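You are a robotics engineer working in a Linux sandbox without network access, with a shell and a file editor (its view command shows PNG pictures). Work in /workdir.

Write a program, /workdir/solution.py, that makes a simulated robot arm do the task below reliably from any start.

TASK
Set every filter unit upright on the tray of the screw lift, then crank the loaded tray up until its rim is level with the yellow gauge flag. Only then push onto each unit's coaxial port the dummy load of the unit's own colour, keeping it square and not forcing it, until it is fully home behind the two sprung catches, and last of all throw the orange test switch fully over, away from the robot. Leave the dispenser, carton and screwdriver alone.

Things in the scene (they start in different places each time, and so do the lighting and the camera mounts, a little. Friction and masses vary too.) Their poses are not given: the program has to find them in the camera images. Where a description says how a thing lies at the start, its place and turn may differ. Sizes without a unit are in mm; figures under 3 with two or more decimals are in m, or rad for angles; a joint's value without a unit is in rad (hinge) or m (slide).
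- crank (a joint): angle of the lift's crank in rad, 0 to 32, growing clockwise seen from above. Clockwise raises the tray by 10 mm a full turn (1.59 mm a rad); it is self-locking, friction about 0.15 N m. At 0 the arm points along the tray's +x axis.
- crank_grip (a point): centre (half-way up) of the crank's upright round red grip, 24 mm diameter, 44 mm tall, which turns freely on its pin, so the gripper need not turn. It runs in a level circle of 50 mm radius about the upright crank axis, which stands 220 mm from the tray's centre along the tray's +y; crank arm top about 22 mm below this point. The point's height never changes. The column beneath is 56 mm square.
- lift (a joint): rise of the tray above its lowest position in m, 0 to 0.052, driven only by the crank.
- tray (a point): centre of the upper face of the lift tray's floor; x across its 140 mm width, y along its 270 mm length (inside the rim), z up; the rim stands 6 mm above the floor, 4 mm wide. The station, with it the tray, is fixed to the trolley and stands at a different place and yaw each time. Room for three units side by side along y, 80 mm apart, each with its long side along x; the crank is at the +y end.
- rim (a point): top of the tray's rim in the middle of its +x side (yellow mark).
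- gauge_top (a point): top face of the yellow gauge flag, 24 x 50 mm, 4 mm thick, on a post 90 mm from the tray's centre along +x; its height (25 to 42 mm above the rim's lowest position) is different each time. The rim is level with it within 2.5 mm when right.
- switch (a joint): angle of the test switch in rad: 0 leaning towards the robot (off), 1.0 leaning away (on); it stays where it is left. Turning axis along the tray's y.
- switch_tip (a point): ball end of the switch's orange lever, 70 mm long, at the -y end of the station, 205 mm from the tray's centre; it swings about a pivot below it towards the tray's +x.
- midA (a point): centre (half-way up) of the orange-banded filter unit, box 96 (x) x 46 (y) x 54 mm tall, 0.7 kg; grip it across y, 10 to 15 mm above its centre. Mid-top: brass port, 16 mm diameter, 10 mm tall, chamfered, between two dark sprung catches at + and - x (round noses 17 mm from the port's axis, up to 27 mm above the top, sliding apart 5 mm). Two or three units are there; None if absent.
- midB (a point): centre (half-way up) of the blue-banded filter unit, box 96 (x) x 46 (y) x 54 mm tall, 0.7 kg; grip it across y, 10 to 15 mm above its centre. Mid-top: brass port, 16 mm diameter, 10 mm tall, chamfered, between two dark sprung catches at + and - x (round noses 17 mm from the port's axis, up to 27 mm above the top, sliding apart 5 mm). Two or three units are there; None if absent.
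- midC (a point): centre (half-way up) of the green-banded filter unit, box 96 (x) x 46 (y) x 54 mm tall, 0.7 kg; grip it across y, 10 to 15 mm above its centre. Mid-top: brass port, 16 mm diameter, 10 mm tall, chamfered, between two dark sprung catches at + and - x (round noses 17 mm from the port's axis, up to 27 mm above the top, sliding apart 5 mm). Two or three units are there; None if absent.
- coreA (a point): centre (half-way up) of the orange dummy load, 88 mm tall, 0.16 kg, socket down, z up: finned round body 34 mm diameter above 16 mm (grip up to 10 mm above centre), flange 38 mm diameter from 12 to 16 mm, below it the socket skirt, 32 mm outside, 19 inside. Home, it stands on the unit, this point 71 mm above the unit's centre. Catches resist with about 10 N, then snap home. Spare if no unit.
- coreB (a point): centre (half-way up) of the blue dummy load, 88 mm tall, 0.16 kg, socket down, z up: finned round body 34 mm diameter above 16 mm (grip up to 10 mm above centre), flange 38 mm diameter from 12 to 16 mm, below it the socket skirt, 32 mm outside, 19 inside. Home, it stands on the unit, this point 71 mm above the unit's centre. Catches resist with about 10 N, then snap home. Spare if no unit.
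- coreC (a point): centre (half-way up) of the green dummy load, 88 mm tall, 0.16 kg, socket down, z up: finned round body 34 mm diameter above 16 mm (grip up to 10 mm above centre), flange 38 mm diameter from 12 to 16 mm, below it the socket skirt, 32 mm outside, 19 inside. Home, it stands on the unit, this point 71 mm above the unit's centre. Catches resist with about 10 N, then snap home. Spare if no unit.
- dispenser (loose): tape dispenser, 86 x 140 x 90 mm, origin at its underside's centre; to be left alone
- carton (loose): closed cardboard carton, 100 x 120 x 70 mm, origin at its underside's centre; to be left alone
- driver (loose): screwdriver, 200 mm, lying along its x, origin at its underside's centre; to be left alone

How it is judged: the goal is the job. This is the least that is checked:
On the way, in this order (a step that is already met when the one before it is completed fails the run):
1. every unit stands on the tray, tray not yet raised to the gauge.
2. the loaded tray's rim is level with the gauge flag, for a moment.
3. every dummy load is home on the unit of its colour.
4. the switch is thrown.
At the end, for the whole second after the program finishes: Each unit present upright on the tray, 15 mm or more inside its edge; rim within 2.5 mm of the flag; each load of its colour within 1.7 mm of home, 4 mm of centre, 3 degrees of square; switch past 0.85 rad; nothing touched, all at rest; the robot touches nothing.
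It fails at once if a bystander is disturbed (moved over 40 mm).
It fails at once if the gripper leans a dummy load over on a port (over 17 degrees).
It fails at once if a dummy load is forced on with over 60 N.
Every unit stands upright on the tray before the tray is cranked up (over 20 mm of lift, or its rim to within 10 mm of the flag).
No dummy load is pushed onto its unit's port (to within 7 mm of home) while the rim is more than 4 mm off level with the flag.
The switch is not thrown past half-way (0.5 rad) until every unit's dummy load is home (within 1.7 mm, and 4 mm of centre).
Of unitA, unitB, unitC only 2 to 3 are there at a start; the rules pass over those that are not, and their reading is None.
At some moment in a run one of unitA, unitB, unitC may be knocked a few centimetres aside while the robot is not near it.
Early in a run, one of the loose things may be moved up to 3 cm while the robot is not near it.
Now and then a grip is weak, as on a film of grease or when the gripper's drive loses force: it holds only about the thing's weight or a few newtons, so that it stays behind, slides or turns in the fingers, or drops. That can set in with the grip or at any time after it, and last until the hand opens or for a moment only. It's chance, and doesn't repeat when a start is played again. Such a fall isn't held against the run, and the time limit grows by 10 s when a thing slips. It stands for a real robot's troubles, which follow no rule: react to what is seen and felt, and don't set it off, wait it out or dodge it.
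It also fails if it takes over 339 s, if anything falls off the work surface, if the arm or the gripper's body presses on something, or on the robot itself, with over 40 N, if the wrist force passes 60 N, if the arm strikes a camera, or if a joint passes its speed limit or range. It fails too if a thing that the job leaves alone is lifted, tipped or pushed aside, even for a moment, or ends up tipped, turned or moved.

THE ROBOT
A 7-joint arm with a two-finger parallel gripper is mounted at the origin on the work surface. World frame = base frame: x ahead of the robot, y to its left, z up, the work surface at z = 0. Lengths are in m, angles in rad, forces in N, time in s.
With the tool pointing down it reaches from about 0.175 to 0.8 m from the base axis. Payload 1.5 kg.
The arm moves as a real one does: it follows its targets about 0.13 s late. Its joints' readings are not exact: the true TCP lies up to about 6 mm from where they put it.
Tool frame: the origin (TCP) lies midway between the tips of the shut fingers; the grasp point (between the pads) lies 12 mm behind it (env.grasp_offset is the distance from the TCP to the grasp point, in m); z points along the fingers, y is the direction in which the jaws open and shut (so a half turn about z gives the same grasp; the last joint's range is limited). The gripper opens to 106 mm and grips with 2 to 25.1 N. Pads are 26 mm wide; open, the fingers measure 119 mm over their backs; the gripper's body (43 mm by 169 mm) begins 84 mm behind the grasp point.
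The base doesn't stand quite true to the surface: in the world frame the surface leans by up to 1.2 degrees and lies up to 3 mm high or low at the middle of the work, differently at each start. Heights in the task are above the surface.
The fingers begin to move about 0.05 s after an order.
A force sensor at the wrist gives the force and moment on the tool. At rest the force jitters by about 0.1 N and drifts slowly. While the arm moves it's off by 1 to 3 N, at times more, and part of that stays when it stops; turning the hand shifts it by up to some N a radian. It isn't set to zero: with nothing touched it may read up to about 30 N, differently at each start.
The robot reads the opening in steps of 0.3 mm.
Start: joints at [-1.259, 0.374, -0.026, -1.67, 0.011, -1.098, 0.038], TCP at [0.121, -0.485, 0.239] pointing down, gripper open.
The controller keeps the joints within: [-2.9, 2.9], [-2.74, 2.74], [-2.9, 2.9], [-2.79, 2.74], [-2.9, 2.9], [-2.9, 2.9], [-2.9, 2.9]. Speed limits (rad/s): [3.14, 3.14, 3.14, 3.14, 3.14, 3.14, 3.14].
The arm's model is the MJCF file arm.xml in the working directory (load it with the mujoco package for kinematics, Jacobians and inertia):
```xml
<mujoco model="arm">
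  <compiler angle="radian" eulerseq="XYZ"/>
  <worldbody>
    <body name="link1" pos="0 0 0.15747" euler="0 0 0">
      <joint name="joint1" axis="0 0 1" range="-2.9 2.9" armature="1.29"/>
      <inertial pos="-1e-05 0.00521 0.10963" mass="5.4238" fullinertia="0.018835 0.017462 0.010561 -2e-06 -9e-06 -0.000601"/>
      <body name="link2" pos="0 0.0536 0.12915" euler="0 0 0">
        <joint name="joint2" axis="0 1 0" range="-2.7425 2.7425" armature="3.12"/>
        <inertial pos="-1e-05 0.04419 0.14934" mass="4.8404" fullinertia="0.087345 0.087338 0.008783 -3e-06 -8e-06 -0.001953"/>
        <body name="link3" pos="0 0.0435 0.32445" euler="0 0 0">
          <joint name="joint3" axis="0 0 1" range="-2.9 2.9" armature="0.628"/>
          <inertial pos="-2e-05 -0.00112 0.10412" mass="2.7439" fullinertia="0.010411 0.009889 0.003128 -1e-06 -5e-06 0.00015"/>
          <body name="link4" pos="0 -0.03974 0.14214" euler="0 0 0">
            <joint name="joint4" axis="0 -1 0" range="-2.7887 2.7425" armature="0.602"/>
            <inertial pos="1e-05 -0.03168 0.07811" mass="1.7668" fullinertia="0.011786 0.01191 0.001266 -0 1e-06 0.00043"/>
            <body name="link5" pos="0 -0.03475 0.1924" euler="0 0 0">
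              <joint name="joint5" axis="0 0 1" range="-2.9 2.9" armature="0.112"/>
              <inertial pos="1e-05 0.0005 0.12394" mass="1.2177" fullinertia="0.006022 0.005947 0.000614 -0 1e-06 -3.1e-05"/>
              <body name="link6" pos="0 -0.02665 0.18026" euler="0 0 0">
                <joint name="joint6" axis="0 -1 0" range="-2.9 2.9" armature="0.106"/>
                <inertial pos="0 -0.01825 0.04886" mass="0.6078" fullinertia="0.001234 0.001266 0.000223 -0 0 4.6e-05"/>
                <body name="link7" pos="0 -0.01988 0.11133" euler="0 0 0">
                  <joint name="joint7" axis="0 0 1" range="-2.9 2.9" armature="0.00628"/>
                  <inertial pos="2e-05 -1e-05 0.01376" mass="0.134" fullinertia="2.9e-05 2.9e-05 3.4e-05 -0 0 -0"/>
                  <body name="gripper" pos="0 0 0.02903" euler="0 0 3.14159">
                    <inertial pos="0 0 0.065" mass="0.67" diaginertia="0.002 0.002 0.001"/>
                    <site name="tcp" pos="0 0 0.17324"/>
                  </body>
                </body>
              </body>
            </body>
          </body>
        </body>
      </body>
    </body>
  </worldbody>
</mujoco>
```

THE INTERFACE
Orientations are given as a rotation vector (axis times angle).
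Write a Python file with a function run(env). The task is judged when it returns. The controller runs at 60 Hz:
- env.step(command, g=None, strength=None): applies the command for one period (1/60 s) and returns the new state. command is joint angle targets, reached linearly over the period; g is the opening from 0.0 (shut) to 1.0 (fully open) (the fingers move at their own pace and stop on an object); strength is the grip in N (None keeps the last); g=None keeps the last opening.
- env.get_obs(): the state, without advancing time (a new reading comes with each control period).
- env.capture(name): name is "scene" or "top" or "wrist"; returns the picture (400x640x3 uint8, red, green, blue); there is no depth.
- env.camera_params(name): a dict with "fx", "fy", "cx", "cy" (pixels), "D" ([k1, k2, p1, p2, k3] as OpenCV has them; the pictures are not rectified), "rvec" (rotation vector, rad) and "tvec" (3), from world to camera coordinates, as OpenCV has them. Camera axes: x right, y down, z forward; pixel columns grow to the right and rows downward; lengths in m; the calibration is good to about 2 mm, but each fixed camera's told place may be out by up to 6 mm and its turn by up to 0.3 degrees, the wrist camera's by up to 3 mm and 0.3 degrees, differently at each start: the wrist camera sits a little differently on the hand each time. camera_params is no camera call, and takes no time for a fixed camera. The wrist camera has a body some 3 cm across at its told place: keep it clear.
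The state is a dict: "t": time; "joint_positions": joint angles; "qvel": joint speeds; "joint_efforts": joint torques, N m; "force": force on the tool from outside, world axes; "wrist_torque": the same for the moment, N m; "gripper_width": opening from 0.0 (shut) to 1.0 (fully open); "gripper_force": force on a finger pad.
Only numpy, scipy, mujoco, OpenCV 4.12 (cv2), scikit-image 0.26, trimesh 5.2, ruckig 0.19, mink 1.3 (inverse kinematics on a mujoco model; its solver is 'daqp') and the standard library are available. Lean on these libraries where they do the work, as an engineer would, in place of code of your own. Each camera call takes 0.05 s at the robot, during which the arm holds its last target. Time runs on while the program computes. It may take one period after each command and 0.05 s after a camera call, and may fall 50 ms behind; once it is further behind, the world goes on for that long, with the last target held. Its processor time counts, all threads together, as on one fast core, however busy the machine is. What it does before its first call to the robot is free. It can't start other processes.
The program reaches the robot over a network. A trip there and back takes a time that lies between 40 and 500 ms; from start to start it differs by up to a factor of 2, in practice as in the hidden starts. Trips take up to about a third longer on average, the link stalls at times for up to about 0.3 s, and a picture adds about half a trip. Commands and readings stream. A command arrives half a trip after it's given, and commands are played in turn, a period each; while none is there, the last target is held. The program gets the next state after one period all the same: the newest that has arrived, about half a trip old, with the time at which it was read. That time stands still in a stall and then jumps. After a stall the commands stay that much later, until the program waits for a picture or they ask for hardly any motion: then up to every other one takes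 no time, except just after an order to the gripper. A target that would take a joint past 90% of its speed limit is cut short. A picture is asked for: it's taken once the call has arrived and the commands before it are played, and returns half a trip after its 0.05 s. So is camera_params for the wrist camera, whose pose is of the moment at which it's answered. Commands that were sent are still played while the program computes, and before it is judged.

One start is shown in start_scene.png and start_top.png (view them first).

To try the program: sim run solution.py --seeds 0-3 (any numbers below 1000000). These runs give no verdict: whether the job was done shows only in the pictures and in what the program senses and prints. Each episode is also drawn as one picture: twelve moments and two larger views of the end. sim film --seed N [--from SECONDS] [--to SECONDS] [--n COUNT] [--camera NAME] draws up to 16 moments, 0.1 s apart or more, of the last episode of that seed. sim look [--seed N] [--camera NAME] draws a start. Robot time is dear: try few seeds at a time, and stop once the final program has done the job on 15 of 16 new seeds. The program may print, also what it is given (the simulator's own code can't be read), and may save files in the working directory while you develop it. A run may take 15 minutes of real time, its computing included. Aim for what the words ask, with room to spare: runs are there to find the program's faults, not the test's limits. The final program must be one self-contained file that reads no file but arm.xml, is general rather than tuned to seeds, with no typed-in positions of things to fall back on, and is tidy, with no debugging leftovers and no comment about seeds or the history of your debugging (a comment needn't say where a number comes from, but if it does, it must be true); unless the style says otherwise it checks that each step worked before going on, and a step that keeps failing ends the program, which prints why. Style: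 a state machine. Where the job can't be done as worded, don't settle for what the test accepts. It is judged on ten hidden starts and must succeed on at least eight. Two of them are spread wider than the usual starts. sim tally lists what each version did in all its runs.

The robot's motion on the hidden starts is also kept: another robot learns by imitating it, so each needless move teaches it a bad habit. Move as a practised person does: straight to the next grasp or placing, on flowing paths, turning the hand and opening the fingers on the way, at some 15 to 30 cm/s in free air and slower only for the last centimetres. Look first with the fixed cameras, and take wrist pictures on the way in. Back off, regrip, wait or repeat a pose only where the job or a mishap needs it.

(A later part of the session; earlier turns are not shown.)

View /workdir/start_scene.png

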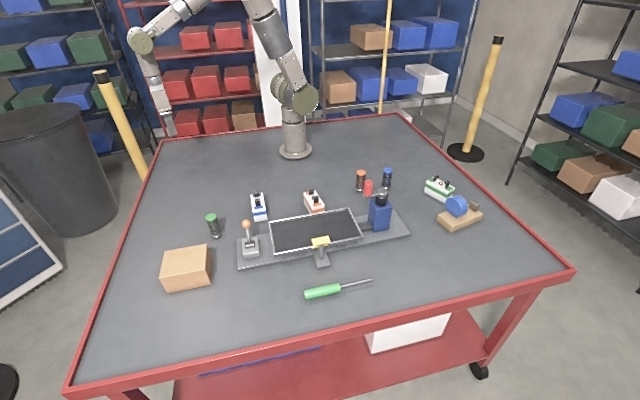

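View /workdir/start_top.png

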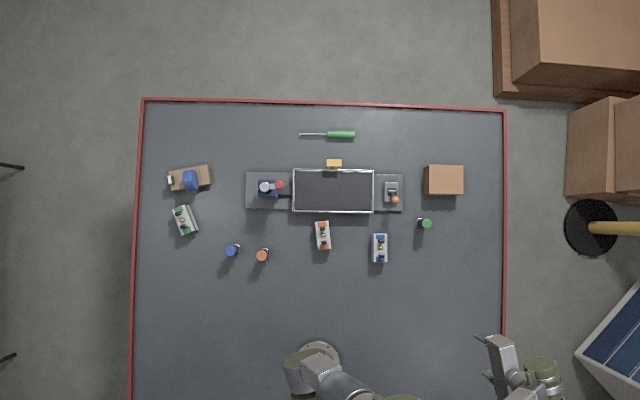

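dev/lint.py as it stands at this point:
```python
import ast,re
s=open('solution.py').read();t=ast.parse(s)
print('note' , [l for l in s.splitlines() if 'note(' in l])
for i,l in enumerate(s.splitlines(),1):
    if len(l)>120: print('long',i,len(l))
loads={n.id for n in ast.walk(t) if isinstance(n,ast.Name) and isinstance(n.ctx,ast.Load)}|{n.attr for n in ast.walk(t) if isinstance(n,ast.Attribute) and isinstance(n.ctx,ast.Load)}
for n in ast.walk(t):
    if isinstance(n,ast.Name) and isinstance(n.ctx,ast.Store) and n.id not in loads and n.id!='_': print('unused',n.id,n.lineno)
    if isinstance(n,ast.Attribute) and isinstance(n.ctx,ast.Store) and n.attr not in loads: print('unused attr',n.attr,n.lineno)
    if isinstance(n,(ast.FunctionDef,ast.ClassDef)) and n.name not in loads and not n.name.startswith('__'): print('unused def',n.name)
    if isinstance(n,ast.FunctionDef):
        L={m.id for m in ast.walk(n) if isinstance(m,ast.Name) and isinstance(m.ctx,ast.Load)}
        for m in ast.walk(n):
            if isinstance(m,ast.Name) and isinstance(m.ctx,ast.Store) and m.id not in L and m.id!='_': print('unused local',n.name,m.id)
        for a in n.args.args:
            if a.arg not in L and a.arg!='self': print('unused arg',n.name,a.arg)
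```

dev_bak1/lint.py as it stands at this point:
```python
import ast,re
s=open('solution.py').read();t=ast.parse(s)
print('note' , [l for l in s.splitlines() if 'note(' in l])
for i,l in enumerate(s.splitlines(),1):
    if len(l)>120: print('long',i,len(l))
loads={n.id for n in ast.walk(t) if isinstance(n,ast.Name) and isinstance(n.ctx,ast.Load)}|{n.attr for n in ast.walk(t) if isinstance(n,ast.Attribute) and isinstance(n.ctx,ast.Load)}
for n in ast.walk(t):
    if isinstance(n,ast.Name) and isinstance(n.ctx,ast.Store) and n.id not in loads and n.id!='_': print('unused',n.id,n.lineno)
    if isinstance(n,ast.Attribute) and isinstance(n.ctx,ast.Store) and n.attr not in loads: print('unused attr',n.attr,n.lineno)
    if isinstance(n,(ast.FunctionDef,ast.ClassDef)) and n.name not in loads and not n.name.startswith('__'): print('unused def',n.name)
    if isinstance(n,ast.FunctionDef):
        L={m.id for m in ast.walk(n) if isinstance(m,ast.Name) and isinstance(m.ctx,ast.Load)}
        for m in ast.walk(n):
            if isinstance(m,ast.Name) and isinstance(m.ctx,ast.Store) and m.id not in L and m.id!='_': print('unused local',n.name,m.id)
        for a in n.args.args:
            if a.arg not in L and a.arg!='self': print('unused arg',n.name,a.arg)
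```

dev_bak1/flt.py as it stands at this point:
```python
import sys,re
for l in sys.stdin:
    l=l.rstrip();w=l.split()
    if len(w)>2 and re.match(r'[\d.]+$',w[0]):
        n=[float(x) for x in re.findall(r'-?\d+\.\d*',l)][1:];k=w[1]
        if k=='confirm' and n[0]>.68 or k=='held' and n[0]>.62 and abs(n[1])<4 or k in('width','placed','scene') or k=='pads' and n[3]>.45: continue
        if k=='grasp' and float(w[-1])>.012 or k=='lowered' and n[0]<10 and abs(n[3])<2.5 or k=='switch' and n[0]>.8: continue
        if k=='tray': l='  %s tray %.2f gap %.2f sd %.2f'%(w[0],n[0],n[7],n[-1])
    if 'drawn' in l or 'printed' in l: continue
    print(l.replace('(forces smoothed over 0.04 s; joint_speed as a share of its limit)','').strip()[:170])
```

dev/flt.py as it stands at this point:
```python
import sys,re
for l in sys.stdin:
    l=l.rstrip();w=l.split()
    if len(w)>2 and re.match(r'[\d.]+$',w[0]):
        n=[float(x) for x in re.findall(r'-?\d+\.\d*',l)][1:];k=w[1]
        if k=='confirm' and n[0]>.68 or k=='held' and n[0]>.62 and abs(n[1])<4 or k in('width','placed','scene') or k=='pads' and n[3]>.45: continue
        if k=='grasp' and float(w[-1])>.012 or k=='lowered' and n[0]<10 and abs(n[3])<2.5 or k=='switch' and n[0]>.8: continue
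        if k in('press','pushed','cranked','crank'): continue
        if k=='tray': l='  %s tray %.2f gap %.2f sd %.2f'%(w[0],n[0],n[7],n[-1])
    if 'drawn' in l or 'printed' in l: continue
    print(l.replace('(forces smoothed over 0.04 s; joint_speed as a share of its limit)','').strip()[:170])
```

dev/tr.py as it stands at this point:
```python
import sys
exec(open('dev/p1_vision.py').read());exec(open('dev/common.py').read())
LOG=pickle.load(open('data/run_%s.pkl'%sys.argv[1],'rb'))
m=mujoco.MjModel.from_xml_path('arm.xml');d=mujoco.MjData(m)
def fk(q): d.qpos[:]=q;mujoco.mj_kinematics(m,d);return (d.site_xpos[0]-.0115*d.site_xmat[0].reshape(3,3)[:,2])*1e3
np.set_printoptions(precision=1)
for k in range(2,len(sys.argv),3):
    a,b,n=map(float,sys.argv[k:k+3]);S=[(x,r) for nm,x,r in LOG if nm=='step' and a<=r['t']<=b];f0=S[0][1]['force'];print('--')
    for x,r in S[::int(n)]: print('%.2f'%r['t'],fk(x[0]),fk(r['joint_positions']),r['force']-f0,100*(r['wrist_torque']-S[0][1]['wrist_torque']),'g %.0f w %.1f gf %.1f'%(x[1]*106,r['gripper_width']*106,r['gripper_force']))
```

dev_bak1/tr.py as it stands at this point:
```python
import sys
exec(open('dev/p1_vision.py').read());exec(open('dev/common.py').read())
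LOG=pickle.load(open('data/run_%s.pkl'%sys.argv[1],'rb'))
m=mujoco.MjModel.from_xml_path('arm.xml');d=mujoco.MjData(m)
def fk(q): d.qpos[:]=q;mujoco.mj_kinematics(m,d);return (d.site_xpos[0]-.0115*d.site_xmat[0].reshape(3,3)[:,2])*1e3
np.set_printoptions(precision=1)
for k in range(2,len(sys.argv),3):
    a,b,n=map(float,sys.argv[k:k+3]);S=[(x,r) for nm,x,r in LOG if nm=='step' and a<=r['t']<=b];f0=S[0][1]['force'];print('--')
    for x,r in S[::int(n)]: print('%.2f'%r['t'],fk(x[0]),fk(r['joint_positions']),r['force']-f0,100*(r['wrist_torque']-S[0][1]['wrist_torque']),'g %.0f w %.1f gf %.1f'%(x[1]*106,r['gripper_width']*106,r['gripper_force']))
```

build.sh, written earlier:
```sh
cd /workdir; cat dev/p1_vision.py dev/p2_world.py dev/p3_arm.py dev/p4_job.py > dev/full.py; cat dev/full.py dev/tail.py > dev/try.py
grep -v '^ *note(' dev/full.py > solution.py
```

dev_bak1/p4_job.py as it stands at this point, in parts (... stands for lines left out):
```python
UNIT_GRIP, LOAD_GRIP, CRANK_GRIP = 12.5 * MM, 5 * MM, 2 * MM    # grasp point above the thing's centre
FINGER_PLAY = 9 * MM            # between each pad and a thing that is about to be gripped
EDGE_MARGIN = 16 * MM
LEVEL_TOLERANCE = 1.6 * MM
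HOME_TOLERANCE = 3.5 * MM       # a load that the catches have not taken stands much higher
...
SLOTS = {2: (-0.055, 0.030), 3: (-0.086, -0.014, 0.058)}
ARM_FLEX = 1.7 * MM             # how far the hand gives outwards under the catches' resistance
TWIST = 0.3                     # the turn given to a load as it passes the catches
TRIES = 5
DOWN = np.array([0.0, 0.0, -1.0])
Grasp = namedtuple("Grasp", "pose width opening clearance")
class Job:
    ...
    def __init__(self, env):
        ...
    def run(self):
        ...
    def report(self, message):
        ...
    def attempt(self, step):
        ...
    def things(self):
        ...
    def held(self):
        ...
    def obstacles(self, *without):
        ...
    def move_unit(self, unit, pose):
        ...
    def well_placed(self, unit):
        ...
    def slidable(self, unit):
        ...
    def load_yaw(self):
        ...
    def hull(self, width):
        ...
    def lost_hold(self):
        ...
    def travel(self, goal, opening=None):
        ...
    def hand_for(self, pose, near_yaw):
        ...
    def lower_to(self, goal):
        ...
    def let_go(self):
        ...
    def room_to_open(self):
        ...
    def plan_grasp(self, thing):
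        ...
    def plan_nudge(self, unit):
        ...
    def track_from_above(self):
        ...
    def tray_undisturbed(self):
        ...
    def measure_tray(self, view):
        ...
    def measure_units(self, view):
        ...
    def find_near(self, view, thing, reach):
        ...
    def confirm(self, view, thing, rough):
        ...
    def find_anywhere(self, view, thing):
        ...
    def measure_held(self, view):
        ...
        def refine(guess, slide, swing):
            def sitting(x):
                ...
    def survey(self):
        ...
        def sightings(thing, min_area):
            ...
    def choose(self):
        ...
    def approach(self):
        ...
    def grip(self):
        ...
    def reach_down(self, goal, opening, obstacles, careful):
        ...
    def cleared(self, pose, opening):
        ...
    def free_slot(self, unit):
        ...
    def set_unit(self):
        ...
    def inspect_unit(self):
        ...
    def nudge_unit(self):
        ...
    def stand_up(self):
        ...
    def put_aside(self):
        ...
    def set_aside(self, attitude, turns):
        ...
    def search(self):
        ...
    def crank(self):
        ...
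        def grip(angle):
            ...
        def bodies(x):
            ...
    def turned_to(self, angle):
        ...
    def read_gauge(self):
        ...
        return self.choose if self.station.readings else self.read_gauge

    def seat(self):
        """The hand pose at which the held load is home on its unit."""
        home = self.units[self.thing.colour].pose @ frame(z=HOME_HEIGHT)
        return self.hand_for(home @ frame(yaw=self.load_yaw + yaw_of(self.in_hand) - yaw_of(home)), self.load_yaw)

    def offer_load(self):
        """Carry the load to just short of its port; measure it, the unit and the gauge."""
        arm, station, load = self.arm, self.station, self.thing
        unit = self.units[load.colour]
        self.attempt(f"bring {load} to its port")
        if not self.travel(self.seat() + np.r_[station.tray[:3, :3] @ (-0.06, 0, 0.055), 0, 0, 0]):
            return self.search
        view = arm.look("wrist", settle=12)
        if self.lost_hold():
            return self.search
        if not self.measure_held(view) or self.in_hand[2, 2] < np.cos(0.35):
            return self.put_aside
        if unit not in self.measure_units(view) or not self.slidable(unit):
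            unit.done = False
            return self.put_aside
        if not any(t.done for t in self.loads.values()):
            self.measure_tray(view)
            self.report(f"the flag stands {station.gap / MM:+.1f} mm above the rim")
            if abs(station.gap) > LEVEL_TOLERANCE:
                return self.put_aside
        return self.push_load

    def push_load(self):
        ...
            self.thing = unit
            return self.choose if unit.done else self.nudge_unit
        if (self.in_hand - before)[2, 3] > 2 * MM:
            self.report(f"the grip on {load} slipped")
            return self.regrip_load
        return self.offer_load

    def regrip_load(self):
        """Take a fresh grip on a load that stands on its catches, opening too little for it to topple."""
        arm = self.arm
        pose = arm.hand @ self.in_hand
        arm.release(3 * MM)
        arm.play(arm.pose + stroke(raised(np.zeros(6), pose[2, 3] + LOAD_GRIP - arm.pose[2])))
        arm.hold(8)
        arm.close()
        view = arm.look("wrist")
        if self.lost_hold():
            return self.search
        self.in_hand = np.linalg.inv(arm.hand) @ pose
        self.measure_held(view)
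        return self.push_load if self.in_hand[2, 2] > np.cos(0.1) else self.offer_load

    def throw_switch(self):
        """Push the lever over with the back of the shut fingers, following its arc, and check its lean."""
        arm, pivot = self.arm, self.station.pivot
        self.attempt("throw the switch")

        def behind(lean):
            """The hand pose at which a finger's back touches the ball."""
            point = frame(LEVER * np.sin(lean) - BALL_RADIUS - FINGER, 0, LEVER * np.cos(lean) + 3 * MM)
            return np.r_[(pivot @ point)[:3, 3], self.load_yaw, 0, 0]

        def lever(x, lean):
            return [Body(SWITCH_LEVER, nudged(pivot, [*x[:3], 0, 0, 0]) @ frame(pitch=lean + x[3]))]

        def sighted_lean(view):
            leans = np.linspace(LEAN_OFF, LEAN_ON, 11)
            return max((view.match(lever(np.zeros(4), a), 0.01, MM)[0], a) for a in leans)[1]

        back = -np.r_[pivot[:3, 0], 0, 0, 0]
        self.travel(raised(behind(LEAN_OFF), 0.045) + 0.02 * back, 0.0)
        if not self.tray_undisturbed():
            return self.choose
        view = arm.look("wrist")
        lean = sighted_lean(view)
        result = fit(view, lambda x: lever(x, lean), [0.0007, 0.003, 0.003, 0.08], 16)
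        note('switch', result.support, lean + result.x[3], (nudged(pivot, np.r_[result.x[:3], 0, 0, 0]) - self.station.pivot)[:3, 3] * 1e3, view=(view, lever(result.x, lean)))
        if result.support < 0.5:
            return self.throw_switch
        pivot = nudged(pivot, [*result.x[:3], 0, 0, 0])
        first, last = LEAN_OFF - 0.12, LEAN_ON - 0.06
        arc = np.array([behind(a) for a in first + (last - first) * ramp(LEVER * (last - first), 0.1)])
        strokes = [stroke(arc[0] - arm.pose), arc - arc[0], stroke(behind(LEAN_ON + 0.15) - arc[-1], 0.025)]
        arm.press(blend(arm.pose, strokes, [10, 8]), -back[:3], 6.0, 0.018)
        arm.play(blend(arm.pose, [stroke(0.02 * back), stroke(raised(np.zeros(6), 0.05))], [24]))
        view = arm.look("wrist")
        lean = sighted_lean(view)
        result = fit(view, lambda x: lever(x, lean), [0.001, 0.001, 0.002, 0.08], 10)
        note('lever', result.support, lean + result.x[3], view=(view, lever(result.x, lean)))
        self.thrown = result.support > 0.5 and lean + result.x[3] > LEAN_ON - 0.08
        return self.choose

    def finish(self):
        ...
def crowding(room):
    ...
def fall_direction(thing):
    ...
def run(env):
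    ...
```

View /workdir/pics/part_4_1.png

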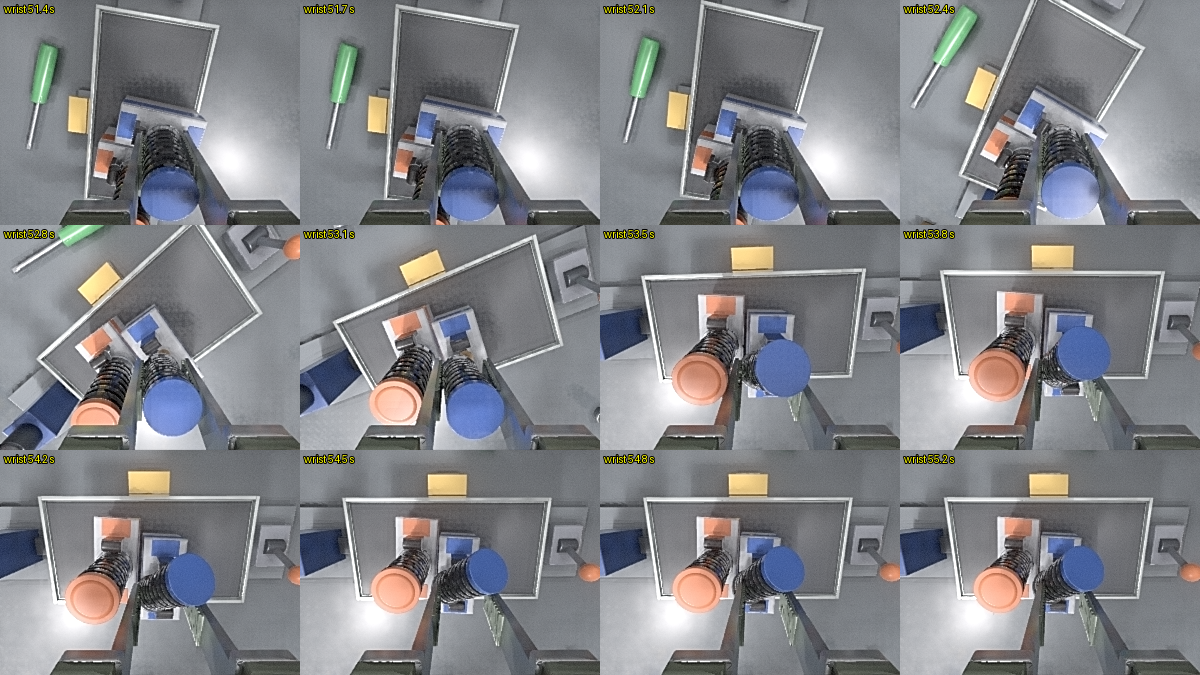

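```bash
cd /workdir && cat > dev/e26.py <<'EOF'
exec(open('dev/ed.py').read())
rep('p4_job.py','    def regrip_load(self):','    def throw_switch','''    def regrip_load(self):
        """Renew the grip on a load that stands on its catches, too briefly open for it to topple."""
        arm = self.arm
        arm.opening = arm.width + 5 * MM
        arm.hold(8)
        arm.opening = 0.0
        arm.hold(20)
        return self.offer_load if self.load_sits_well() else self.put_aside

''')
sub('p4_job.py',
("if not self.measure_held(view) or self.in_hand[2, 2] < np.cos(0.35):","if not (self.measure_held(view) and self.load_sits_well()):"),
("    def offer_load(self):",'''    def load_sits_well(self):
        """Whether the load is straight enough in the fingers, and low enough for their tips to clear the catches."""
        return self.in_hand[2, 2] > np.cos(0.35) and -0.025 < self.in_hand[2, 3] < 2 * MM

    def offer_load(self):'''))
EOF
python dev/e26.py; sh dev/build.sh; python dev/lint.py; cat dev/try.py dev/f1.py > dev/fault.py; sim run dev/fault.py --seeds 1 | python dev/flt.py | grep -v -E "tray [01]|lever"; python dev/tr.py 01966361 51 54 8 | cut -c1-120
```

```text
note []
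unused attr target_position 664
unused attr max_velocity 665
unused attr max_acceleration 665
unused attr max_jerk 665
seed 1: ran (81.28 s, 2.24 s of it while the program computed)
peaks : {'wrist_N': 18.39, 'joint_speed': 0.54}
22.6 FAULT 0.300 25
23.1 s: the crank slipped from the fingers
39.3 s: the flag stands +0.1 mm above the rim
42.2 s: the orange load stands -2.2 mm above home
45.9 strayed the blue unit 0.490 [-25.16  38.12   0.  ]
45.9 s: the blue unit seems to have been knocked aside
49.7 FAULT 0 2
51.6 s: the blue load stands +12.9 mm above home
51.6 s: the grip on the blue load slipped
52.3 s: putting the blue load aside
58.5 nudge [ 0.54 -0.02  0.11  0.11 -0.09 -0.  ] [ 0.57 -0.02  0.11  0.11 -0.09 -0.  ] 16.862452
58.5 s: pushing the blue unit back from -0 mm inside the tray's edge
73.8 s: the blue load stands -2.9 mm above home
79.6 s: done; the switch is over and the units stand 20 mm or more inside the tray's edge
log 01966361
weak [[23.01  0.   31.63]
[49.79  1.34 33.8 ]
[51.98  6.77 33.8 ]]
1 run
--
51.01 [611.9 -14.9 182.7] [613.  -15.7 185.3] [0. 0. 0.] [0. 0. 0.] g 0 w 33.8 gf 2.0
51.14 [611.9 -14.9 182.7] [612.9 -15.1 183.8] [ 0.5  0.  -0.4] [ 3.9 -6.9 -0.4] g 0 w 33.8 gf 2.0
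51.27 [611.9 -14.9 183.5] [612.8 -15.  183.4] [ 0.8  0.5 -0.4] [  2.1 -14.5  -0.6] g 0 w 33.8 gf 2.0
51.83 [611.9 -14.9 183.5] [612.1 -14.9 183.1] [ 2.1 -0.4 -1.1] [ -2.1 -33.6  -0.5] g 39 w 33.8 gf 2.0
51.96 [611.9 -14.9 183.5] [612.  -14.9 183.1] [ 1.9 -0.1 -1.3] [ -3.9 -35.    0.7] g 0 w 33.5 gf 25.0
52.09 [611.9 -14.9 183.5] [610.4 -14.4 182.3] [ 0.1 -0.2 -3.1] [ 1.8 -1.1 -0.9] g 0 w 38.4 gf 0.2
52.23 [611.9 -14.9 183.5] [611.4 -14.5 182.9] [ 1.6 -0.2 -1.6] [  2.4 -32.2  -0.3] g 0 w 33.5 gf 25.0
52.36 [611.9 -14.9 184. ] [611.7 -14.4 183. ] [ 2.7  0.2 -2.3] [  2.3 -38.2  -1.2] g 0 w 33.5 gf 25.0
52.49 [611.9 -14.9 191.7] [611.6 -14.4 183. ] [ 2.2  0.  -2.7] [  2.  -37.   -0.3] g 0 w 33.5 gf 25.0
52.62 [611.8 -14.9 207.7] [610.7 -14.4 184.3] [ 1.5 -0.8 -4.4] [  2.1 -37.    0.3] g 0 w 33.5 gf 25.0
52.76 [606.5 -14.9 220.7] [609.  -14.7 195. ] [-0.8  0.6 -5.7] [ 1.  10.5 -0.4] g 0 w 33.5 gf 25.0
52.89 [586.9 -15.  223.5] [610.1 -15.  212.1] [-0.2  0.6 -3.7] [ 0.6  0.6 -0.9] g 0 w 33.5 gf 25.0
53.02 [554.3 -15.2 223.5] [601.6 -15.  222.3] [ 0.2  0.6 -4. ] [ 0.9 -3.2 -0.7] g 0 w 33.5 gf 25.0
53.16 [518.6 -15.4 223. ] [577.1 -15.4 224.1] [ 0.5  0.4 -4.2] [ 1.   1.6 -0.1] g 0 w 33.5 gf 25.0
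53.29 [482.9 -15.6 214.8] [543.9 -15.7 225.3] [-1.1  0.2 -3.1] [-0.1  5.8 -0.9] g 0 w 33.5 gf 25.0
53.42 [451.5 -15.8 193.2] [509.1 -16.1 223.9] [-0.9  0.2 -3.3] [-0.1  7.8 -0.7] g 0 w 33.5 gf 25.0
53.56 [433.8 -15.9 166.9] [474.8 -16.3 211.7] [ 0.4  0.7 -4.6] [ 0.6 10.1 -0.7] g 0 w 33.5 gf 25.0
53.69 [429.8 -15.9 140.6] [447.3 -16.5 188.6] [ 0.4  0.7 -4.3] [-0.5 14.1 -0.8] g 0 w 33.5 gf 25.0
53.83 [429.7 -15.9 114.2] [434.6 -16.4 163.4] [-0.6  0.  -5.2] [-0.8 11.9 -1.1] g 0 w 33.5 gf 25.0
53.96 [429.7 -15.9  88.3] [432.2 -16.4 136.8] [ 0.8  0.5 -4.6] [-0.5  7.9  0.2] g 0 w 33.5 gf 25.0
```

```bash
cd /workdir && awk '/-- the job/{p=1} p' solution.py | sed -n '1,470p'
```

```bash
cd /workdir && sim run solution.py --seeds 300-303 | grep -v -E "drawn|printed" | sed 's/(forces smoothed.*limit)//'
```

```text
# ---------------------------------------------------------------------------------- the job

UNIT_GRIP, LOAD_GRIP, CRANK_GRIP = 12.5 * MM, 5 * MM, 2 * MM    # grasp point above the thing's centre
FINGER_PLAY = 9 * MM            # between each pad and a thing that is about to be gripped
EDGE_MARGIN = 16 * MM
KNOCK = 90 * MM                 # how far from its last place a unit is looked for
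LEVEL_TOLERANCE = 1.6 * MM
HOME_TOLERANCE = 3.5 * MM       # a load that the catches have not taken stands much higher
# Places along the tray, set towards its -y end so that the hand's body clears the crank's grip.
SLOTS = {2: (-0.055, 0.030), 3: (-0.086, -0.014, 0.058)}
ARM_FLEX = 1.7 * MM             # how far the hand gives outwards under the catches' resistance
TWIST = 0.3                     # the turn given to a load as it passes the catches
TRIES = 5
DOWN = np.array([0.0, 0.0, -1.0])

Grasp = namedtuple("Grasp", "pose width opening clearance")


class Job:
    """The state machine. Each state is a method that returns the next one, or None at the end."""

    def __init__(self, env):
        self.arm = Arm(env)
        self.station = None
        self.units, self.loads, self.bystanders = {}, {}, []
        self.slots = {}
        self.sightings = {}         # where the oblique camera last reported a unit to have strayed to
        self.thing = None           # the thing being dealt with
        self.in_hand = None         # its pose in the hand's frame while it is held
        self.held_width = 0.0
        self.thrown = False
        self.tries = {}

    def run(self):
        state = self.survey
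        while state:
            state = state()

    # ---- bookkeeping

    def report(self, message):
        print(f"{self.arm.state['t']:5.1f} s: {message}")

    def attempt(self, step):
        """Count a try at a step. Returns how many there have been before."""
        self.tries[step] = self.tries.get(step, 0) + 1
        if self.tries[step] > TRIES:
            raise Failure(f"could not {step} in {TRIES} tries")
        return self.tries[step] - 1

    @property
    def things(self):
        return [*self.units.values(), *self.loads.values(), *self.bystanders]

    @property
    def held(self):
        return None if self.in_hand is None else self.thing

    def obstacles(self, *without):
        """Everything in the way: the surface, the station's plate, the tray, and all that stands on them."""
        surface = block(self.station.base, 2, 2, 0)
        return [surface] + self.station.obstacles() + [t.obstacle() for t in self.things if t not in without]

    def obstacles_around(self, point, *without):
        """What is in the way of the hand at work at a point, leaving out the levels beneath that point."""
        _, plate, tray, *others = self.obstacles(*without)
        if self.station.over_tray(point):
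            return others
        return [tray, *others] if self.station.over_plate(point) else [plate, tray, *others]

    def move_unit(self, unit, pose):
        """Record a unit's new pose, and that of the load on it."""
        unit.pose = pose
        if self.loads[unit.colour].done:
            self.loads[unit.colour].pose = pose @ frame(z=HOME_HEIGHT)

    def well_placed(self, unit):
        """Whether a unit stands well inside the tray, and out of the way of those still to come."""
        complete = all(self.station.over_tray(u.position) and u is not self.held for u in self.units.values())
        in_slot = abs(self.station.local(unit.pose)[1, 3] - self.slots[unit.colour]) < 8 * MM
        return self.slidable(unit) and self.station.edge_margin(unit) > EDGE_MARGIN and (complete or in_slot)

    def slidable(self, unit):
        """Whether a unit stands flat on the tray's floor."""
        return self.station.local(unit.pose)[2, 2] > np.cos(0.04) and self.station.edge_margin(unit) > -5 * MM

    @property
    def load_yaw(self):
        """The hand's yaw for fitting a load: with the jaws in line with the catches, they cannot swing it."""
        return yaw_of(self.station.tray) - np.pi / 2

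    # ---- moving

    def hull(self, width):
        return hull_points(width, self.arm.mount[:3, 3], self.held and (self.held, self.in_hand))

    def hulls(self, opening=None):
        """The hand's points as it is now, and with the fingers set to another opening."""
        now = self.arm.width if self.held else self.arm.opening
        return self.hull(now), self.hull(now if opening is None else opening)

    def lost_hold(self):
        return self.in_hand is not None and self.arm.width < self.held_width - 5 * MM

    def travel(self, goal, opening=None):
        """Move through free air, setting the fingers on the way. Returns False if the held thing is lost."""
        path = route(self.arm.pose, goal, self.hulls(opening), self.obstacles(self.held), steep=bool(self.held))
        return self.arm.play(path, self.lost_hold, opening)

    def hand_for(self, pose, near_yaw):
        """The hand pose that brings the held thing to a pose."""
        return hand_pose(pose @ np.linalg.inv(self.in_hand), near_yaw)

    def lower_to(self, goal):
        """Set the held thing down. Returns whether it met its support where that was expected."""
        self.arm.press(ease_in(self.arm.pose, raised(goal, -5 * MM), 9 * MM, 0.02), DOWN, 3.5, 10 * MM)
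        return self.arm.pose[2] - goal[2] < 5 * MM

    def let_go(self):
        self.thing.pose = self.arm.hand @ self.in_hand
        self.in_hand = None
        self.arm.release(min(6 * MM, self.room_to_open()), meanwhile=self.track_from_above)

    def room_to_open(self):
        others = self.obstacles_around(self.thing.position, self.thing)
        room = clearances(self.arm.pose, self.hull(self.arm.width), others).min()
        return max(room - 2 * MM, 3 * MM)

    def plan_grasp(self, thing):
        """The grasp that needs least turning among those with room for the hand."""
        onward = self.load_yaw if thing.kind == "load" else yaw_of(self.station.tray)
        if not thing.upright:
            # The jaws close along the axis about which it has to be turned, with the hand leaning half that turn.
            centre = frame(*thing.position + (0, 0, 5 * MM), fall_direction(thing))
            lean = min(np.arccos(thing.pose[2, 2]), np.pi / 2) / 2
            ways = [(frame(yaw=yaw, pitch=np.cos(yaw) * (lean + more)), effort)
                    for yaw in (0, np.pi) for more, effort in ((0, 0), (-0.25, 0.3), (0.25, 0.3), (-lean, 2.0))]
        elif thing.kind == "load":
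            centre = thing.pose @ frame(z=LOAD_GRIP, yaw=onward - yaw_of(thing.pose))
            ways = [(frame(yaw=yaw), 0) for yaw in np.arange(24) * np.pi / 12]
        else:
            centre = thing.pose @ frame(z=UNIT_GRIP)
            ways = [(frame(yaw=yaw, pitch=pitch), -pitch) for yaw in (0, np.pi) for pitch in (0, -0.18, -0.35)]
            ways += [(frame(yaw=yaw), 2.0) for yaw in (-np.pi / 2, np.pi / 2)]
        bearing = np.arctan2(thing.position[1], thing.position[0])
        others, options = self.obstacles_around(thing.position, thing), []
        for (way, effort), play in product(ways, (FINGER_PLAY, 4 * MM)):
            pose = hand_pose(centre @ way, bearing)
            jaws = np.abs(thing.pose[:3, :3].T @ (centre @ way)[:3, 1])
            width = 34 * MM if thing.kind == "load" else 2 * thing.half[np.argmax(jaws)]
            opening = min(width + 2 * play, FULL_OPENING)
            effort += 0.2 * abs(pose[3] - onward) + 0.1 * abs(pose[3] - self.arm.pose[3]) + 0.5 * (play < FINGER_PLAY)
            options.append((effort + 100 * out_of_reach(pose), pose, width, opening))
        best = (np.inf, None)
        for effort, pose, width, opening in sorted(options, key=lambda option: option[0]):
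            if effort < best[0]:
                room = clearances(pose, self.hull(opening), others).min()
                best = min(best, (effort + crowding(room), Grasp(pose, width, opening, room)), key=lambda b: b[0])
        return best[1]

    def plan_nudge(self, unit):
        """A push with the fingers' edges that takes a unit back inside the tray.

        Returns the hand's poses at its start and end, the opening, and the room for the hand.
        """
        station = self.station
        local = station.local(unit.pose)
        corners = moved(local, box(-48, 48, -23, 23, 0, 0))
        axis = int(np.argmin(TRAY_HALF - np.abs(corners[:, :2]).max(axis=0)))
        side, opening = np.sign(local[axis, 3]), (0.018, 0.06)[axis]
        first, last = local[:3, 3].copy(), local[:3, 3].copy()
        first[2] = last[2] = 18 * MM
        first[axis] = side * (np.max(side * corners[:, axis]) + 8 * MM)
        last[axis] = side * (UNIT_HALF[0], TRAY_HALF[1] - 25 * MM)[axis]
        inward = axis * np.pi / 2 + np.pi * (side > 0)
        options = []
        others = self.obstacles_around(unit.position, unit)
        fixtures = station.obstacles()[2:] + [t.obstacle() for t in self.loads.values() if t.colour != unit.colour]
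        for edge, lean, aside in product((1, -1), (0.1, 0.25, 0.4), (0, -4 * MM, 4 * MM)):
            attitude = frame(yaw=inward + np.pi * (edge < 0), pitch=-edge * lean)
            fingers = attitude @ frame(-edge * 12 * MM, aside, 12 * MM)
            start, end = (hand_pose(station.tray @ frame(*point) @ fingers, 0) for point in (first, last))
            room = min(clearances(start, self.hull(opening), others).min(),
                       clearances(end, self.hull(opening), fixtures).min())
            effort = lean + 30 * abs(aside) + 0.1 * abs(start[3] - self.arm.pose[3]) + 100 * out_of_reach(start)
            options.append((effort + crowding(room), start, end, opening, -1 if effort > 100 else room))
        return min(options, key=lambda option: option[0])[1:]

    # ---- looking

    def track_from_above(self):
        """Follow up things on the surface that have been moved since they were last seen."""
        top = self.arm.look("top")
        for thing in self.things:
            if thing is not self.thing and not thing.done:
                score, shift = top.match([thing.body()], KNOCK if thing.kind == "unit" else 0.05, 0)
                if score > 0.6 and np.linalg.norm(shift) > 0.014:
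                    thing.pose = nudged(thing.pose, [*shift, 0, 0, 0])

    def tray_undisturbed(self):
        """Check with the oblique camera that the units are where they were; follow and mark those that are not."""
        scene, units = self.arm.look("scene"), self.units.values()
        offset = scene.match(self.station.tray_bodies(np.zeros(7)) + [u.body() for u in units], 0.028, 0)[1]
        for unit in units:
            score, shift = scene.match([unit.body(nudged(unit.pose, [*offset, 0, 0, 0]))], KNOCK, 0, brightness=0.25)
            sighting = unit.position + shift
            reported = np.linalg.norm(sighting - self.sightings.get(unit.colour, np.inf)) < 7 * MM
            if (score < 0.25 or np.linalg.norm(shift) > 11 * MM) and not reported:
                self.report(f"{unit} seems to have been knocked aside")
                self.sightings[unit.colour] = sighting
                self.move_unit(unit, nudged(unit.pose, [*shift * (score > 0.4), 0, 0, 0]))
                unit.done = False
        return all(unit.done for unit in units)

    def measure_tray(self, view):
        """Measure the tray. Its first wrist picture also shows how far out the overhead camera's survey is."""
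        station = self.station
        first, before = not station.readings, station.tray
        seen = station.measure_tray(view)
        if first:
            shift = frame(*(station.tray - before)[:2, 3])
            self.arm.cameras["top"] = shift @ self.arm.cameras["top"]
            for thing in self.things:
                if not station.over_tray(thing.position):
                    thing.pose = shift @ thing.pose
        return seen

    def measure_units(self, view):
        """Measure the units on the tray in a wrist picture, and note which are well placed. Returns those seen."""
        units = [u for u in self.units.values() if u is not self.held and self.station.over_tray(u.position)]
        cover, seen = view.cover, []
        for unit in units:
            view.cover = cover + [other.body() for other in units if other is not unit]
            before = unit.position
            if self.find_near(view, unit):
                seen.append(unit)
                unmoved = unit.done and np.linalg.norm((unit.position - before)[:2]) < 5 * MM
                unit.done = unmoved or self.well_placed(unit)
        view.cover = [u.body() for u in units] + cover
        return seen

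    def shed_load(self, view, unit):
        """Whether the load that was fitted to a unit has come off, so that it has to be fitted again."""
        if not unit.rider:
            return False
        bare, loaded = (self.station.search(view, thing, unit.position, KNOCK, unit.rests(False))[0]
                        for thing in (Thing.unit(unit.colour), unit))
        if bare > max(loaded + 0.05, 0.5):
            unit.rider, self.loads[unit.colour].done = [], False
        return not unit.rider

    def find_near(self, view, thing):
        """Measure a thing in a wrist picture, near where it was and upright if it was."""
        if thing.upright:
            height, trials = 0.0, [[frame(yaw=yaw_of(thing.pose))], thing.rests(False)]
        else:
            foot = thing.position[2] - np.abs(thing.pose[2, :3]) @ thing.half
            height, trials = foot - self.station.floor(thing.position)[2, 3], [thing.rests(True) + thing.rests(False)]
        reach = KNOCK if thing.kind == "unit" else 0.06
        for rests in trials:
            score, pose = self.station.search(view, thing, thing.position, reach, rests, height)
            if score > 0.25 and self.confirm(view, thing, pose, strict=score < 0.45):
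                return True
        return self.confirm(view, thing, thing.pose, strict=True)

    def confirm(self, view, thing, rough, strict=False):
        """Adopt a rough pose, refined, if the picture bears it out; `strict` is for a mere guess."""
        standing = rough[2, 2] > 0.99
        height = 2 * MM if not standing or self.station.over_tray(rough[:3, 3]) else 4 * MM
        tilt = self.station.tilt_doubt if standing else 0.03
        pose, support = thing.measure(view, rough, (4 * MM, 4 * MM, height), tilt)
        if support < 0.6:
            # It may be leaning on something.
            leaning = thing.measure(view, rough, (8 * MM,) * 3, 0.12)
            if leaning[1] > max(support + 0.1, 0.65 if standing else 0.5):
                pose, support = leaning
        if support < (0.65 if strict else 0.3 if thing.kind == "load" and not standing else 0.45):
            return False
        if thing.kind == "unit":
            self.move_unit(thing, pose)
        thing.pose = pose
        return True

    def find_anywhere(self, view, thing):
        """The best (score, pose) of a thing, in any position of rest, at a patch of its colour."""
        station, best = self.station, (0.0, None)
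        alike = [t for t in self.things if t is not thing and (t.colour == thing.colour or t.colour == "tan")]
        for spot in view.blobs(thing.rgb, 0.04, 0.5e-4, [t.body() for t in alike] + station.bodies()[1:]):
            if np.hypot(*spot[:2]) > 0.9:
                continue
            pixel = view.project(spot)
            levels = [(0.0, 0.0)] + [(station.tray[2, 3], h) for h in (0.0, 0.05)]
            for level, height in levels:
                spot = view.on_level(pixel, level + height + 0.04)
                if level and not station.over_tray(spot):
                    continue
                for fallen in (False, True):
                    found = station.search(view, thing, spot, 0.06, thing.rests(fallen), height)
                    best = max(best, found, key=lambda f: f[0])
        return best

    def measure_held(self, view):
        """Measure how the thing sits between the pads, where it can only slide and swing. Returns whether seen."""
        hand, thing = self.arm.hand, self.thing

        def refine(guess, slide, swing):
            def sitting(x):
                return frame(x[0], x[1], x[2], x[4], x[3], x[5]) @ guess

            result = fit(view, lambda x: [thing.body(hand @ sitting(x))],
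                         [slide, 0.5 * MM, slide, swing, 0.005, 0.005], 12)
            return result.support, sitting(result.x)

        support, pose = refine(self.in_hand, 1.5 * MM, 0.008)
        if support < 0.5:
            firm = support
            guesses = [frame(z=slide, pitch=swing) @ self.in_hand for slide in np.arange(-0.048, 0.025, 0.006)
                       for swing in (0, -0.15, 0.15, -0.3, 0.3, -0.5, 0.5, -0.75, 0.75)]
            matches = [(*view.match([thing.body(hand @ g)], 0.008, 1.5 * MM), g) for g in guesses]
            for _, shift, guess in sorted(matches, key=lambda m: -m[0])[:4]:
                other = refine(frame(x=shift @ hand[:3, 0]) @ guess, 3 * MM, 0.06)
                if other[0] > max(support, firm + 0.2):
                    support, pose = other
        seen = support > 0.25
        if seen:
            self.in_hand = pose
        view.cover.append(thing.body(hand @ self.in_hand))
        return seen

    # ---- states

    def survey(self):
        """Find everything with the fixed cameras."""
        top, scene = self.arm.look("top"), self.arm.look("scene")
        self.arm.calibrate_camera()
        station = self.station = Station.find(top, scene)
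        scene.place(frame(*-scene.match(station.bodies(), 0.03, 0)[1]) @ scene.pose)
        wanted = [Thing("carton", "tan", CARTON, (0.05, 0.06, 0.035), np.pi),
                  Thing("dispenser", "blue", DISPENSER, (0.043, 0.07, 0.045), 2 * np.pi),
                  Thing("screwdriver", "green", DRIVER, (0.15, 0.013, 0.013), np.pi),
                  *map(Thing.load, COLOURS), *map(Thing.unit, COLOURS)]
        found = []
        for thing in wanted:
            score, thing.pose = station.locate(thing, top, scene, found)
            if score > 0.39:
                found.append(thing)
        self.units, self.loads = ({t.colour: t for t in found if t.kind == kind} for kind in ("unit", "load"))
        self.bystanders = [t for t in found if t.kind not in ("unit", "load")]
        if len(self.units) < 2 or not set(self.units) <= set(self.loads):
            self.attempt("find the units and their dummy loads")
            return self.survey
        in_row = sorted(self.units, key=lambda c: station.local(self.units[c].pose)[1, 3])
        self.slots = dict(zip(in_row, SLOTS[len(in_row)]))
        return self.choose

    def choose(self):
        """Decide what is next."""
        waiting = [unit for unit in self.units.values() if not unit.done]
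        if not waiting:
            if abs(self.station.gap) > LEVEL_TOLERANCE:
                return self.crank
            waiting = [self.loads[c] for c in self.units if not self.loads[c].done]
        if not waiting:
            return self.finish if self.thrown else self.throw_switch

        def delay(thing):
            """Units go nearest first; loads from the crank's end, so that they hide no port from the camera."""
            order = (np.linalg.norm(thing.position - self.arm.pose[:3]) if thing.kind == "unit"
                     else -self.station.local(self.units[thing.colour].pose)[1, 3])
            return order + (self.plan_grasp(thing).clearance < 4 * MM) - 2 * self.station.over_tray(thing.position)

        self.thing = min(waiting, key=delay)
        return self.inspect_unit if self.thing.kind == "unit" and self.slidable(self.thing) else self.approach

    def approach(self):
        """Go to just above the thing and measure it."""
        thing = self.thing
        self.attempt(f"pick up {thing}")
        grasp = self.plan_grasp(thing)
        over = raised(grasp.pose, 0.075 if thing.upright else 0.1)
        if not thing.upright:
            over[4:] = 0
        self.travel(self.cleared(over, grasp.opening), grasp.opening)
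        if not self.find_near(self.arm.look("wrist"), thing):
            return self.search
        return self.choose if thing.kind == "unit" and self.slidable(thing) else self.grip

    def grip(self):
        """Come down over the thing and close the fingers on it."""
        thing, arm = self.thing, self.arm
        grasp = self.plan_grasp(thing)
        if grasp.clearance < 0:
            raise Failure(f"there is no room to grip {thing}")
        arm.opening = grasp.opening
        others = self.obstacles_around(thing.position, None if thing.upright else thing)
        creep = 0.025 if not thing.upright else 0.05 if grasp.clearance < 10 * MM else None
        if not self.reach_down(grasp.pose, grasp.opening, others, creep):
            return self.approach
        fitting = thing.kind == "load" and thing.upright
        self.held_width = arm.close(meanwhile=self.tray_undisturbed if fitting else None)
        if abs(self.held_width - grasp.width) > 5 * MM:
            arm.release((grasp.opening - self.held_width) / 2)
            return self.approach
        self.in_hand = np.linalg.inv(arm.hand) @ thing.pose
        self.in_hand[1, 3] = 0
        if not thing.upright:
            return self.stand_up
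        return self.offer_load if fitting else self.set_unit

    def reach_down(self, goal, opening, obstacles, creep):
        """Bring the empty hand down to a pose, ending at the speed `creep` if given. Returns False if it bumps."""
        arm, rest = self.arm, self.arm.force
        last = raised(np.zeros(6), -0.04 if creep else 0.0)
        path = route(arm.pose, goal - last, self.hulls(opening), obstacles)
        if creep:
            path = blend(arm.pose, [path - arm.pose, stroke(last, creep)], [10])
        if arm.play(path, lambda: arm.force[2] - rest[2] > 10, opening):
            arm.hold(4)
            return True
        arm.play(arm.pose + stroke(raised(np.zeros(6), 0.05)))
        return False

    def cleared(self, pose, opening):
        """The pose, raised as far as is needed for the hand to stand free."""
        poses = np.array([raised(pose, dz) for dz in np.arange(0, 0.15, 0.01)])
        free = clearances(poses, self.hull(opening), self.obstacles(self.held)).min(axis=1) > 8 * MM
        return poses[np.argmax(free)]

    def free_slot(self, unit):
        """The hand pose that puts the held unit in its slot, or as near it as the others allow; and the room there."""
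        station, wanted = self.station, self.slots[unit.colour]
        turn = np.pi * (np.cos(yaw_of(self.in_hand) - 0.5) < 0)
        places = np.r_[wanted, np.arange(-0.09, 0.091, 0.004)]
        poses = np.array([self.hand_for(station.tray @ frame(0, y, UNIT_HALF[2], turn), 0) for y in places])
        others = self.obstacles_around(station.tray[:3, 3], unit)
        room = clearances(poses, self.hull(self.held_width + 6 * MM), others).min(axis=1)
        best = np.argmin(np.abs(places - wanted) + 20 * np.maximum(6 * MM - room, 0))
        return poses[best], room[best]

    def set_unit(self):
        """Carry the unit over its slot, measure the tray and the unit in the hand, and set it down."""
        arm, station, unit = self.arm, self.station, self.thing
        self.attempt(f"set {unit} on the tray")
        if not self.travel(self.cleared(raised(self.free_slot(unit)[0], 0.04), self.held_width)):
            return self.search
        view = arm.look("wrist")
        if self.lost_hold():
            return self.search
        self.measure_held(view)
        neighbours = self.measure_units(view)
        if not self.measure_tray(view) and not station.readings:
            return self.put_aside
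        goal, room = self.free_slot(unit)
        if room < 0:
            return self.put_aside
        if np.linalg.norm((goal - arm.pose)[:2]) > 0.015 and not self.travel(raised(goal, 0.03)):
            return self.search
        landed = self.lower_to(goal)
        if self.lost_hold():
            return self.search
        if not landed:
            station.forget_readings()
            for other in self.units.values():
                other.done = False
            return self.put_aside
        self.let_go()
        self.slots[unit.colour] = station.local(unit.pose)[1, 3]
        for placed in (unit, *neighbours):
            placed.done = placed.done or self.well_placed(placed)
        return self.choose
```

```text
seed 300: ran (68.29 s, 1.72 s of it while the program computed)
  peaks : {'wrist_N': 12.26, 'joint_speed': 0.44}
     40.2 s: the flag stands +0.1 mm above the rim
     43.0 s: the orange load stands -2.0 mm above home
     52.4 s: the green load stands -2.2 mm above home
     61.1 s: the blue load stands -1.2 mm above home
     66.7 s: done; the switch is over and the units stand 21 mm or more inside the tray's edge
seed 301: ran (48.31 s, 1.57 s of it while the program computed)
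  peaks : {'wrist_N': 11.43, 'joint_speed': 0.5}
     30.8 s: the flag stands +0.3 mm above the rim
     33.4 s: the green load stands -1.6 mm above home
     41.3 s: the blue load stands -2.0 mm above home
     46.8 s: done; the switch is over and the units stand 19 mm or more inside the tray's edge
seed 302: ran (72.66 s, 2.15 s of it while the program computed)
  peaks : {'wrist_N': 16.01, 'joint_speed': 0.43}
     43.8 s: the flag stands -0.1 mm above the rim
     46.5 s: the orange load stands -1.0 mm above home
     54.8 s: the blue load stands -2.1 mm above home
     65.6 s: the green load stands -6.0 mm above home
     71.1 s: done; the switch is over and the units stand 16 mm or more inside the tray's edge
seed 303: ran (76.36 s, 2.32 s of it while the program computed)
  peaks : {'wrist_N': 12.34, 'joint_speed': 0.52}
     38.2 s: the flag stands -0.1 mm above the rim
     41.1 s: the green load stands -2.3 mm above home
     51.9 s: the blue load stands -2.5 mm above home
     60.3 s: the orange load stands -2.9 mm above home
     63.3 s: pushing the green unit back from 9 mm inside the tray's edge
     74.9 s: done; the switch is over and the units stand 19 mm or more inside the tray's edge
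4 run
```

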